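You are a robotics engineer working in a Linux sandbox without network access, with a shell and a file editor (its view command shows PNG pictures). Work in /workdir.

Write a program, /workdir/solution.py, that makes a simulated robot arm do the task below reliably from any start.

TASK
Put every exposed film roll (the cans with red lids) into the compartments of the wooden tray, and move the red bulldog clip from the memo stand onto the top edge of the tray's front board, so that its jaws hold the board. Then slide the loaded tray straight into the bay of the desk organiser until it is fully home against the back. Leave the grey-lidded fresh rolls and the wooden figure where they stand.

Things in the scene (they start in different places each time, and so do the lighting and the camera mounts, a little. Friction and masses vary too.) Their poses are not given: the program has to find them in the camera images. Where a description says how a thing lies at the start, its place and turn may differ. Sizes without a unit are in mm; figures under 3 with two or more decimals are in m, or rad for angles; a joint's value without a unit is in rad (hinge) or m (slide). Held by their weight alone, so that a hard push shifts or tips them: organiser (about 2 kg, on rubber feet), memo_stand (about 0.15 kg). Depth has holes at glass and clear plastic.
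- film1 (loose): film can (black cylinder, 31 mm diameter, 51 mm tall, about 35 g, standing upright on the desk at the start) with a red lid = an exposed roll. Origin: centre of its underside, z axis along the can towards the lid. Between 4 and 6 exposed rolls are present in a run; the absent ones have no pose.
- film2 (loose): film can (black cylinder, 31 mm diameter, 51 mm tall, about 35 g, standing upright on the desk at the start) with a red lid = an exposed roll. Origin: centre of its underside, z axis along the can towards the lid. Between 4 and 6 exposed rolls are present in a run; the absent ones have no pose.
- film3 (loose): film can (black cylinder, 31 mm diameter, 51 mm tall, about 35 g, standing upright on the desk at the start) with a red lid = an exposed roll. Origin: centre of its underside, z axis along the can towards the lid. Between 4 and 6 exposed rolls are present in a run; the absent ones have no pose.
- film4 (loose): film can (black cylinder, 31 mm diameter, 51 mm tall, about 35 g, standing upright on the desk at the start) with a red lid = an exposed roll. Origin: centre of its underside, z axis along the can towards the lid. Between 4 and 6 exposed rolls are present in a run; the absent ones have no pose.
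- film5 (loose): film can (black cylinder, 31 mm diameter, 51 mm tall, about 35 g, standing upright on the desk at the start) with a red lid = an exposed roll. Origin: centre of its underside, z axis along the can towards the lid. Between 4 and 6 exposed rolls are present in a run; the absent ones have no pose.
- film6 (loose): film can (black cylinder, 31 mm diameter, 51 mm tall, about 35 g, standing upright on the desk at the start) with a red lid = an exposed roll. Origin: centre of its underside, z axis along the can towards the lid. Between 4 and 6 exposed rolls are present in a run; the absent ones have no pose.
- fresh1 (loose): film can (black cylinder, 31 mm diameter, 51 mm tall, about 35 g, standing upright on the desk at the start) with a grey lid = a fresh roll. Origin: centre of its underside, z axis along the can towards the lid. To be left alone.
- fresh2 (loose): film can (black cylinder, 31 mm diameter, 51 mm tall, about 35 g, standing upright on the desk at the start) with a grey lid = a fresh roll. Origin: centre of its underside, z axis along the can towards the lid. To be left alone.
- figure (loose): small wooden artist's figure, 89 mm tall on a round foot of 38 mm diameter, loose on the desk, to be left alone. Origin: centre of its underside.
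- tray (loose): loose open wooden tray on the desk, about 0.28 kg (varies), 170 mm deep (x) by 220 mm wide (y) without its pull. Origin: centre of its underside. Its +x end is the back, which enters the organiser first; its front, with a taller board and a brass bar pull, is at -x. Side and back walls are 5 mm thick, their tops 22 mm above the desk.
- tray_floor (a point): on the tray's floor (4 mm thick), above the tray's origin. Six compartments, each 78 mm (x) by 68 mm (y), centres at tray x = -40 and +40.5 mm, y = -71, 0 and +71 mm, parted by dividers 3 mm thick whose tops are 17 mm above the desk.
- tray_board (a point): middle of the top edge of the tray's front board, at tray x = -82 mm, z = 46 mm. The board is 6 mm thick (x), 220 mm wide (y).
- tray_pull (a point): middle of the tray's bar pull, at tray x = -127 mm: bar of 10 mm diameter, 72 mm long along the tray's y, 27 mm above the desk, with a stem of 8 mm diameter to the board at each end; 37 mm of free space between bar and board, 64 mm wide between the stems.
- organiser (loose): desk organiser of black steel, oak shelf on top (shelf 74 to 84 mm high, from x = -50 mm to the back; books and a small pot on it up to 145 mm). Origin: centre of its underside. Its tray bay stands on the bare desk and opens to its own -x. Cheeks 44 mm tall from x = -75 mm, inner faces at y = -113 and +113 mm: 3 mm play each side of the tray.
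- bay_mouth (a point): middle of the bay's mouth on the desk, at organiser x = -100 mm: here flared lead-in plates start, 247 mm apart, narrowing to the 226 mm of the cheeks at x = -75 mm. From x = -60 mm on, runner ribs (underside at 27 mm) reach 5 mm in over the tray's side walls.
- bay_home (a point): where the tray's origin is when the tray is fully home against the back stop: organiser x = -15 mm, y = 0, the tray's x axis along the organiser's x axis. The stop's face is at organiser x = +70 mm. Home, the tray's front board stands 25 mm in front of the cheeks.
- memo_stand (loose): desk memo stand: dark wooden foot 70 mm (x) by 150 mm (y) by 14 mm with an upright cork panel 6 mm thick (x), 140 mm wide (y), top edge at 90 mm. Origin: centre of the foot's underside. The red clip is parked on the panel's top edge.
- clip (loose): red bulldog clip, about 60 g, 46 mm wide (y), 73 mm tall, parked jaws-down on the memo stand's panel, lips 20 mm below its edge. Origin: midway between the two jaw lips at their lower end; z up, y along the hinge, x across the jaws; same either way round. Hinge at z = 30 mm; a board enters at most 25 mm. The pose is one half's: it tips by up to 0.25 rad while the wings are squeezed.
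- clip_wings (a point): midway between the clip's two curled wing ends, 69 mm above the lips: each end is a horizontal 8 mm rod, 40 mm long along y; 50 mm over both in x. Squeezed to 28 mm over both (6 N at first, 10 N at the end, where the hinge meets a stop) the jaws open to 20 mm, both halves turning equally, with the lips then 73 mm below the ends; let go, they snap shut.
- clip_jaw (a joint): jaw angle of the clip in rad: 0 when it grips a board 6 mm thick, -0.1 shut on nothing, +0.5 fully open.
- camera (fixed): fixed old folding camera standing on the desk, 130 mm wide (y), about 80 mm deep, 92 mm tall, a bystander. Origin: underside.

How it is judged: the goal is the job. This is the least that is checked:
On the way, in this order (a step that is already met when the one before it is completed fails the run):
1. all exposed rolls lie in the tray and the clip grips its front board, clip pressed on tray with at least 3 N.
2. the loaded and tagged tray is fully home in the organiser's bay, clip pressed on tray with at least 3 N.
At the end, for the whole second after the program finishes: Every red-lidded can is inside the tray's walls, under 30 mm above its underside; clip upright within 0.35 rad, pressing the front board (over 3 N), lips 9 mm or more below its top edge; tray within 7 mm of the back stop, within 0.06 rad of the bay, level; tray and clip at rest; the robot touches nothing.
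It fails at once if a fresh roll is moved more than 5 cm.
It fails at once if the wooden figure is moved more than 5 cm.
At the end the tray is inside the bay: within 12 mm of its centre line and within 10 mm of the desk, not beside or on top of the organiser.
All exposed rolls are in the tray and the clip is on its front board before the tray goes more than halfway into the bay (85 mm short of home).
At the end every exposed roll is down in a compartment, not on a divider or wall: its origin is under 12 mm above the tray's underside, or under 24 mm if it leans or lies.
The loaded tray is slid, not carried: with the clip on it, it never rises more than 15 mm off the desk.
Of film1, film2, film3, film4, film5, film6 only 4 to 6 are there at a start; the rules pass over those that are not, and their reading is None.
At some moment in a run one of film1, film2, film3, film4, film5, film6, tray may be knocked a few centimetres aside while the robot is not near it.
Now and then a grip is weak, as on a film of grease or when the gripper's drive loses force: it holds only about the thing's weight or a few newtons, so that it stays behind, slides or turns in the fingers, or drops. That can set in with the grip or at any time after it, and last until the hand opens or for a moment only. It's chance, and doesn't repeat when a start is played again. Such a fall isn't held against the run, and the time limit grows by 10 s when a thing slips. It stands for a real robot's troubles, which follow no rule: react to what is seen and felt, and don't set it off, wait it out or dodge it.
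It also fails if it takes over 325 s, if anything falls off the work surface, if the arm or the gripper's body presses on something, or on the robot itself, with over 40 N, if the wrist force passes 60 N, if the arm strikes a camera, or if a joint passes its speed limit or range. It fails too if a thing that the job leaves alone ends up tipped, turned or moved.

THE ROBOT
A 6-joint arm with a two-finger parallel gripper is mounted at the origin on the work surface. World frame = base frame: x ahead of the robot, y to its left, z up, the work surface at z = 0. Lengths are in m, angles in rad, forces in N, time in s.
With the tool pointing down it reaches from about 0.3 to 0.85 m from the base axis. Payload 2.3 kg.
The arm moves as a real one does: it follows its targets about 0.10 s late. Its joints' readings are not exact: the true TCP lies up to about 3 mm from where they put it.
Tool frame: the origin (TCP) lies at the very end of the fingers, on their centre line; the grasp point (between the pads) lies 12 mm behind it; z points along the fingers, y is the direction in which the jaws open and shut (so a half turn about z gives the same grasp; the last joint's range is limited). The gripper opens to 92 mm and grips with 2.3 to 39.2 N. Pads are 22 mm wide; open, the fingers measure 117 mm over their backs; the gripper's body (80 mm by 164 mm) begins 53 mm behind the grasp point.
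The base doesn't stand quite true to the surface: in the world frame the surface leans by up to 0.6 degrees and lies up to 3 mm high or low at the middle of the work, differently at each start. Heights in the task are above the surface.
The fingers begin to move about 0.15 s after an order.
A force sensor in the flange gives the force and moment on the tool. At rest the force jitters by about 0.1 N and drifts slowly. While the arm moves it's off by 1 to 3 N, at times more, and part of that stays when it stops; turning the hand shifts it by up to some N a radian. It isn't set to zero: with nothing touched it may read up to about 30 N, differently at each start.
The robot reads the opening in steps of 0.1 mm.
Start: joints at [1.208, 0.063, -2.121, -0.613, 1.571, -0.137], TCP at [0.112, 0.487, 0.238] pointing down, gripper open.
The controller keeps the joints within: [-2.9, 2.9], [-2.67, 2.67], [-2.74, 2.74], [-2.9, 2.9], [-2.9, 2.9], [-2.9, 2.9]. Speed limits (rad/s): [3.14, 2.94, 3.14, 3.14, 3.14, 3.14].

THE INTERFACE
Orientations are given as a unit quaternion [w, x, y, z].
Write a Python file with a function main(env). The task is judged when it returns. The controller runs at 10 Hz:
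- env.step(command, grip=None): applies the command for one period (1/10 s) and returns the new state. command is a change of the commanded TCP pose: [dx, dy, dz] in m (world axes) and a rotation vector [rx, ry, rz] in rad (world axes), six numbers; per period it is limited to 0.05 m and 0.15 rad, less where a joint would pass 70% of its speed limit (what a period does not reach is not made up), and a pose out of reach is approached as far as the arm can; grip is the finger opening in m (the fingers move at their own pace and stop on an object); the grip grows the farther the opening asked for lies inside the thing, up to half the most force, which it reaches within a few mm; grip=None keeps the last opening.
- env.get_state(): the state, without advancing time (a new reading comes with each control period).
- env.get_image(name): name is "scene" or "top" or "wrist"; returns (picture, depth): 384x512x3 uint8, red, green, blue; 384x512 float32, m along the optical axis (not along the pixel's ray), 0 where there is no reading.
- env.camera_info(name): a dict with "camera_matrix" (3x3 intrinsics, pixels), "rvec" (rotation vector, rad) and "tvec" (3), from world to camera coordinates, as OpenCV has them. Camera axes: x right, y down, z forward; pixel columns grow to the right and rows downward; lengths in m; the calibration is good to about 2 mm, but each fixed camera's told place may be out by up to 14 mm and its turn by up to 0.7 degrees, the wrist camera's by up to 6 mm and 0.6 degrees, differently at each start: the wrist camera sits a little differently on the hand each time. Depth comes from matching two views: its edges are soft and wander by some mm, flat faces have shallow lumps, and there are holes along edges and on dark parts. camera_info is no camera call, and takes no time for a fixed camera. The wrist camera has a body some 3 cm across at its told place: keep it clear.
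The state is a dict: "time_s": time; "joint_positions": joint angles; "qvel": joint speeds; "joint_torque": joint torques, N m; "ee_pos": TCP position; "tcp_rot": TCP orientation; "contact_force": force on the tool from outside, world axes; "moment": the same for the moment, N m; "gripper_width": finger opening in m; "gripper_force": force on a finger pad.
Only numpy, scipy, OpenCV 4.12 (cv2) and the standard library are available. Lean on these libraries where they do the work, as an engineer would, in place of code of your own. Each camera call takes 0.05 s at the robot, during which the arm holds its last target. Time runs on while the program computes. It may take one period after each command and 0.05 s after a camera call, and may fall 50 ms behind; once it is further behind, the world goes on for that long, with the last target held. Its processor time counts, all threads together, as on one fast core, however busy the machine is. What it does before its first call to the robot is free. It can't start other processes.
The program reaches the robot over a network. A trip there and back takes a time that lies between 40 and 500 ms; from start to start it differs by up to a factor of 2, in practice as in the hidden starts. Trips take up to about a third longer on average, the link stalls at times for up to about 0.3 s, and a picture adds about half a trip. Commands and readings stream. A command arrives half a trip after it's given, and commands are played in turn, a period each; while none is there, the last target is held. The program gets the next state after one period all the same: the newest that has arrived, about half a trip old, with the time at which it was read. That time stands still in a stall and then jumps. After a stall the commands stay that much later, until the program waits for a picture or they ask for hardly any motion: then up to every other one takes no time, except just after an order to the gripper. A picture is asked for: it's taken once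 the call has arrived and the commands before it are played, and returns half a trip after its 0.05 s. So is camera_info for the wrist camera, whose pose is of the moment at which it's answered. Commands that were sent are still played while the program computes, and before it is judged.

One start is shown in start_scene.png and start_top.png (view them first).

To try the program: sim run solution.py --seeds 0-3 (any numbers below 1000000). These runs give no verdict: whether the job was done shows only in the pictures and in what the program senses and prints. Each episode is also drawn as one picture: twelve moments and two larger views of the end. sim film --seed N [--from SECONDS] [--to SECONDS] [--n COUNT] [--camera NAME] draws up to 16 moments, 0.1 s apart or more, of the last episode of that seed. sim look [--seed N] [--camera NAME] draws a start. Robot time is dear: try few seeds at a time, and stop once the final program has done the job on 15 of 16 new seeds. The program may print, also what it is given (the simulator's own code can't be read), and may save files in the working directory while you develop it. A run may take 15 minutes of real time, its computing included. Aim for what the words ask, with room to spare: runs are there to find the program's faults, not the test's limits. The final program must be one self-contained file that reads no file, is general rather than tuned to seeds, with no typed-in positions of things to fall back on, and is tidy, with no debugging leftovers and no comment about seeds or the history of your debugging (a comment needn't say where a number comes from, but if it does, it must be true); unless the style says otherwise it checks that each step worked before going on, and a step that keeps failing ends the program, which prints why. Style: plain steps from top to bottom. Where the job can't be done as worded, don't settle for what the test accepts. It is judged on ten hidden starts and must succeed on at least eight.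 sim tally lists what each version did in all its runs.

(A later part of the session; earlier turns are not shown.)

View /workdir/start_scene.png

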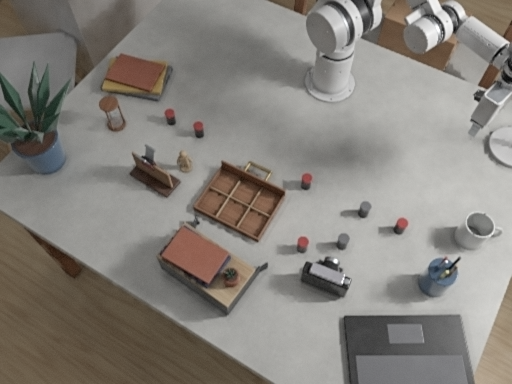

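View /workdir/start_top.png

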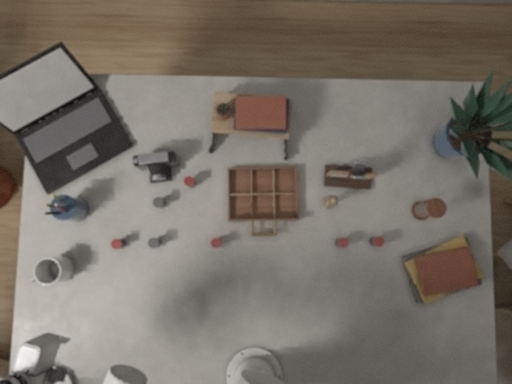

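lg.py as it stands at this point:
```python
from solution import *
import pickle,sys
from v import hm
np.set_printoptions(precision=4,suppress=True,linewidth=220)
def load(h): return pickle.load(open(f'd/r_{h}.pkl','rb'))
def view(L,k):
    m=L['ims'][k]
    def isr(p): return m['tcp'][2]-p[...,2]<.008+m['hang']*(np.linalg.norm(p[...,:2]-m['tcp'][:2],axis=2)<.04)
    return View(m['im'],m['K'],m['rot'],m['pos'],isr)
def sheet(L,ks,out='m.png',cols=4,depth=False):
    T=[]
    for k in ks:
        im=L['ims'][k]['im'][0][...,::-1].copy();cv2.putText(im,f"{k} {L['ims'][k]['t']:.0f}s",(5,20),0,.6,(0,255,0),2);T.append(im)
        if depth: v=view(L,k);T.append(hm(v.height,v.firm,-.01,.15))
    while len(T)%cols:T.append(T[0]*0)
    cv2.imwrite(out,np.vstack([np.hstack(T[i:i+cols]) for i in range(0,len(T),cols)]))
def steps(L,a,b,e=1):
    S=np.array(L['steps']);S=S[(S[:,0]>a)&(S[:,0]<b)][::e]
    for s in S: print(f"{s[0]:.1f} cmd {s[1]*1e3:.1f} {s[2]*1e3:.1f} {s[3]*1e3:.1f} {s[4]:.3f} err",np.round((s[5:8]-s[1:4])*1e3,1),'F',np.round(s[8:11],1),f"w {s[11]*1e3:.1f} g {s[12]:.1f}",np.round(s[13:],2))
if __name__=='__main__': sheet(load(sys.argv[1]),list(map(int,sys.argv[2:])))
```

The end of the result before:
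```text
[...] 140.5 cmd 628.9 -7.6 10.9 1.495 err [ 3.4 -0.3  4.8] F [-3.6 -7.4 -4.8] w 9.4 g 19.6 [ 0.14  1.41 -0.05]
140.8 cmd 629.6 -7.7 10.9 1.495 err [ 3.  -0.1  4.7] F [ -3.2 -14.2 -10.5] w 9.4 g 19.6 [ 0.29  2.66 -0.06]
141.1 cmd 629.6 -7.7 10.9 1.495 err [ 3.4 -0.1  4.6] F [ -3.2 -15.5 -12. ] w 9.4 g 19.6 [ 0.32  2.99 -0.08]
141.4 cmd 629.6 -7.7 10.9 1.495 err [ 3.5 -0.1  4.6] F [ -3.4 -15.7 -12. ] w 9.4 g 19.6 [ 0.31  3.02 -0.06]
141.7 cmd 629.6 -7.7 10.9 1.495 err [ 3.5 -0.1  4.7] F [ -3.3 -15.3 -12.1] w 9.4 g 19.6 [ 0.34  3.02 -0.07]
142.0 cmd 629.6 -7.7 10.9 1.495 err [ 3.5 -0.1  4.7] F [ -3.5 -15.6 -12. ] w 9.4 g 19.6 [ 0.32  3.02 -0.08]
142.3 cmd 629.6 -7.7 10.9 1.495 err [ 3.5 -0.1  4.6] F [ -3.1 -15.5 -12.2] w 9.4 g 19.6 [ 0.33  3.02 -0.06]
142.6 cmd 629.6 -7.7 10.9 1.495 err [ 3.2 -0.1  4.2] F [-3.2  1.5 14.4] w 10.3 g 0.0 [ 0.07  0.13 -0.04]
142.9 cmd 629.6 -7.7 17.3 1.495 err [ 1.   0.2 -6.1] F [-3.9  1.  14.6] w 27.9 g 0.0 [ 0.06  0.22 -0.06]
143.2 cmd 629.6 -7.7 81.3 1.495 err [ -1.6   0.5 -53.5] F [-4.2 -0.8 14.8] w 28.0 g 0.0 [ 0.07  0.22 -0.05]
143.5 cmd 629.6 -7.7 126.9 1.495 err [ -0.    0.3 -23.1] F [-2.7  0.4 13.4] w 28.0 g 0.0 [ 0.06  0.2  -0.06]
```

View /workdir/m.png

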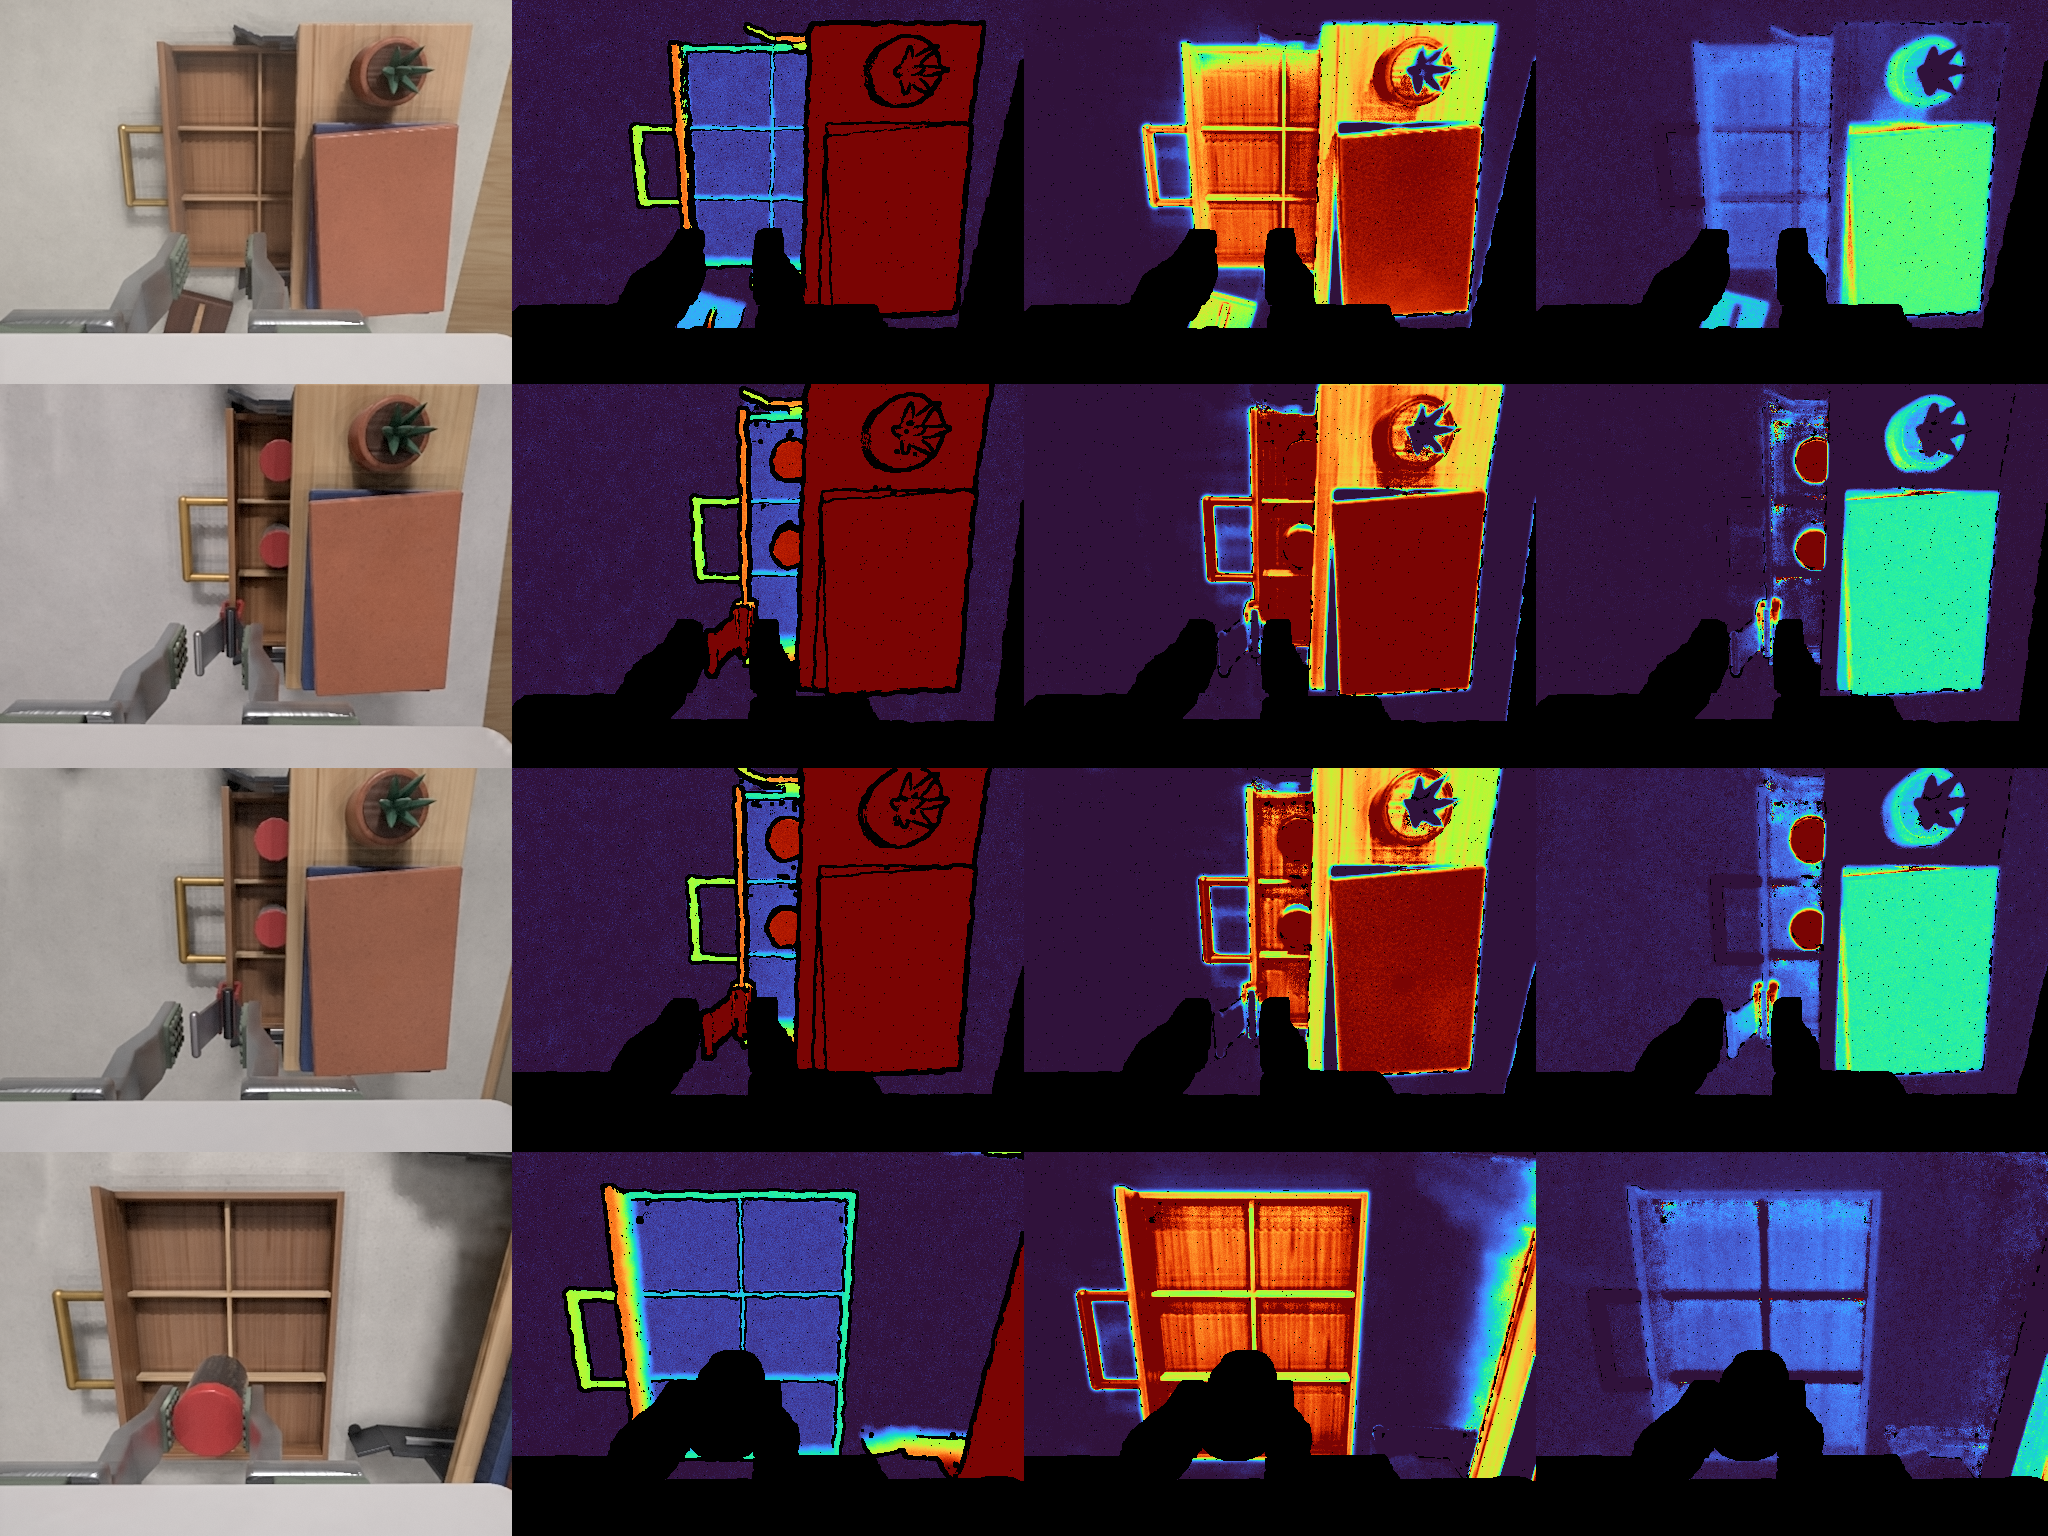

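```bash
cd /workdir; python3 -c "
from lg import *
L=load('ec054d');steps(L,52.3,56,1)
L=load('f14f85');sheet(L,[9,10,11,12],'m2.png')
g=np.array([.546,-.03,.08])
for k in (4,9,11,12,14):
    v=view(L,k);r=rough_tray(v,g,.1,.5);print(k,r,fit_outline(v,TRAY_EDGES,r))
"; sim film --seed 9 --from 52.6 --to 54.8 --n 12 --camera wrist; cp $(ls -t pics/* | head -1) m.png
```

View /workdir/m.png

View /workdir/m2.png

```text
52.4 cmd 646.5 -28.0 33.7 1.630 err [ -1.    0.1 -23.2] F [-2.4 -4.8  7.6] w 28.0 g 0.0 [ 0.12 -0.11 -0.05]
52.5 cmd 646.5 -28.0 56.2 1.630 err [ -2.2   0.2 -41. ] F [-1.7 -5.9 10.1] w 28.0 g 0.0 [ 0.15 -0.14 -0.05]
52.6 cmd 646.5 -28.0 80.7 1.630 err [ -2.2   0.3 -49.8] F [-1.2 -5.9  8.7] w 28.0 g 0.0 [ 0.14 -0.14 -0.06]
52.7 cmd 646.5 -28.0 103.2 1.630 err [ -1.4   0.1 -52.8] F [-1.8 -6.5  6.5] w 28.0 g 0.0 [ 0.12 -0.14 -0.07]
52.8 cmd 646.5 -28.0 119.6 1.630 err [ -1.2   0.1 -41.9] F [-1.5 -5.3  8. ] w 28.0 g 0.0 [ 0.13 -0.12 -0.05]
52.9 cmd 646.5 -28.0 126.0 1.630 err [ -0.9   0.1 -24.7] F [-1.1 -6.4  7.3] w 28.0 g 0.0 [ 0.14 -0.13 -0.06]
53.0 cmd 646.5 -28.0 130.7 1.630 err [ 0.1 -0.1 -9.7] F [-1.8 -6.2  8. ] w 28.0 g 0.0 [ 0.13 -0.13 -0.06]
53.1 cmd 646.5 -28.0 139.3 1.630 err [  0.3  -0.1 -10.6] F [-2.8 -5.3  7.6] w 28.0 g 0.0 [ 0.14 -0.12 -0.04]
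53.2 cmd 646.5 -28.0 144.0 1.630 err [ -1.2   0.1 -14.1] F [-2.3 -4.4  8.6] w 28.0 g 0.0 [ 0.13 -0.13 -0.03]
53.3 cmd 650.0 -27.9 148.2 1.630 err [ -5.3  -0.  -12.6] F [-3.  -5.7  9.2] w 28.0 g 0.0 [ 0.15 -0.12 -0.04]
53.4 cmd 658.9 -27.4 158.7 1.630 err [-12.5  -0.7 -15. ] F [-2.4 -5.5  9.2] w 28.0 g 0.0 [ 0.14 -0.13 -0.05]
53.5 cmd 670.5 -26.7 172.4 1.630 err [-20.7  -1.2 -23.2] F [-2.7 -5.5  9.4] w 28.0 g 0.0 [ 0.13 -0.09 -0.03]
53.6 cmd 682.0 -26.0 186.1 1.630 err [-26.1  -1.5 -29.8] F [-1.2 -6.8 10.5] w 28.0 g 0.0 [ 0.14 -0.11 -0.06]
53.7 cmd 690.9 -25.4 196.6 1.630 err [-21.2  -1.4 -24.1] F [-1.3 -4.8 10.3] w 28.0 g 0.0 [ 0.13 -0.12 -0.04]
53.8 cmd 694.4 -25.2 200.8 1.630 err [-14.5  -1.2 -15.9] F [-1.6 -4.9  8.3] w 28.0 g 0.0 [ 0.13 -0.12 -0.06]
53.9 cmd 694.4 -25.2 200.8 1.630 err [-3.7 -0.7 -3.1] F [-0.9 -6.4  6.4] w 28.0 g 0.0 [ 0.13 -0.16 -0.08]
54.0 cmd 694.4 -25.2 200.8 1.630 err [ 1.  -0.4  2.3] F [-1.8 -5.1  7.5] w 28.0 g 0.0 [ 0.13 -0.15 -0.05]
54.1 cmd 694.4 -25.2 200.8 1.630 err [ 0.2 -0.2  1.2] F [-2.2 -5.3  7.2] w 28.0 g 0.0 [ 0.12 -0.11 -0.05]
54.2 cmd 694.4 -25.2 200.8 1.630 err [-0.6 -0.1  0.2] F [-2.3 -5.9  7.3] w 28.0 g 0.0 [ 0.11 -0.12 -0.05]
4 [ 0.55  -0.022  0.08 ] [ 0.5481 -0.0229  0.1007]
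9 [ 0.546 -0.022  0.13 ] [ 0.5468 -0.0234  0.0995]
11 [0.522 0.046 0.03 ] [0.5206 0.0554 0.0403]
12 [0.522 0.058 0.03 ] [0.5207 0.0554 0.0389]
14 [0.522 0.058 0.08 ] [0.5211 0.0554 0.0384]
picture: /workdir/pics/part_6_9.png
```

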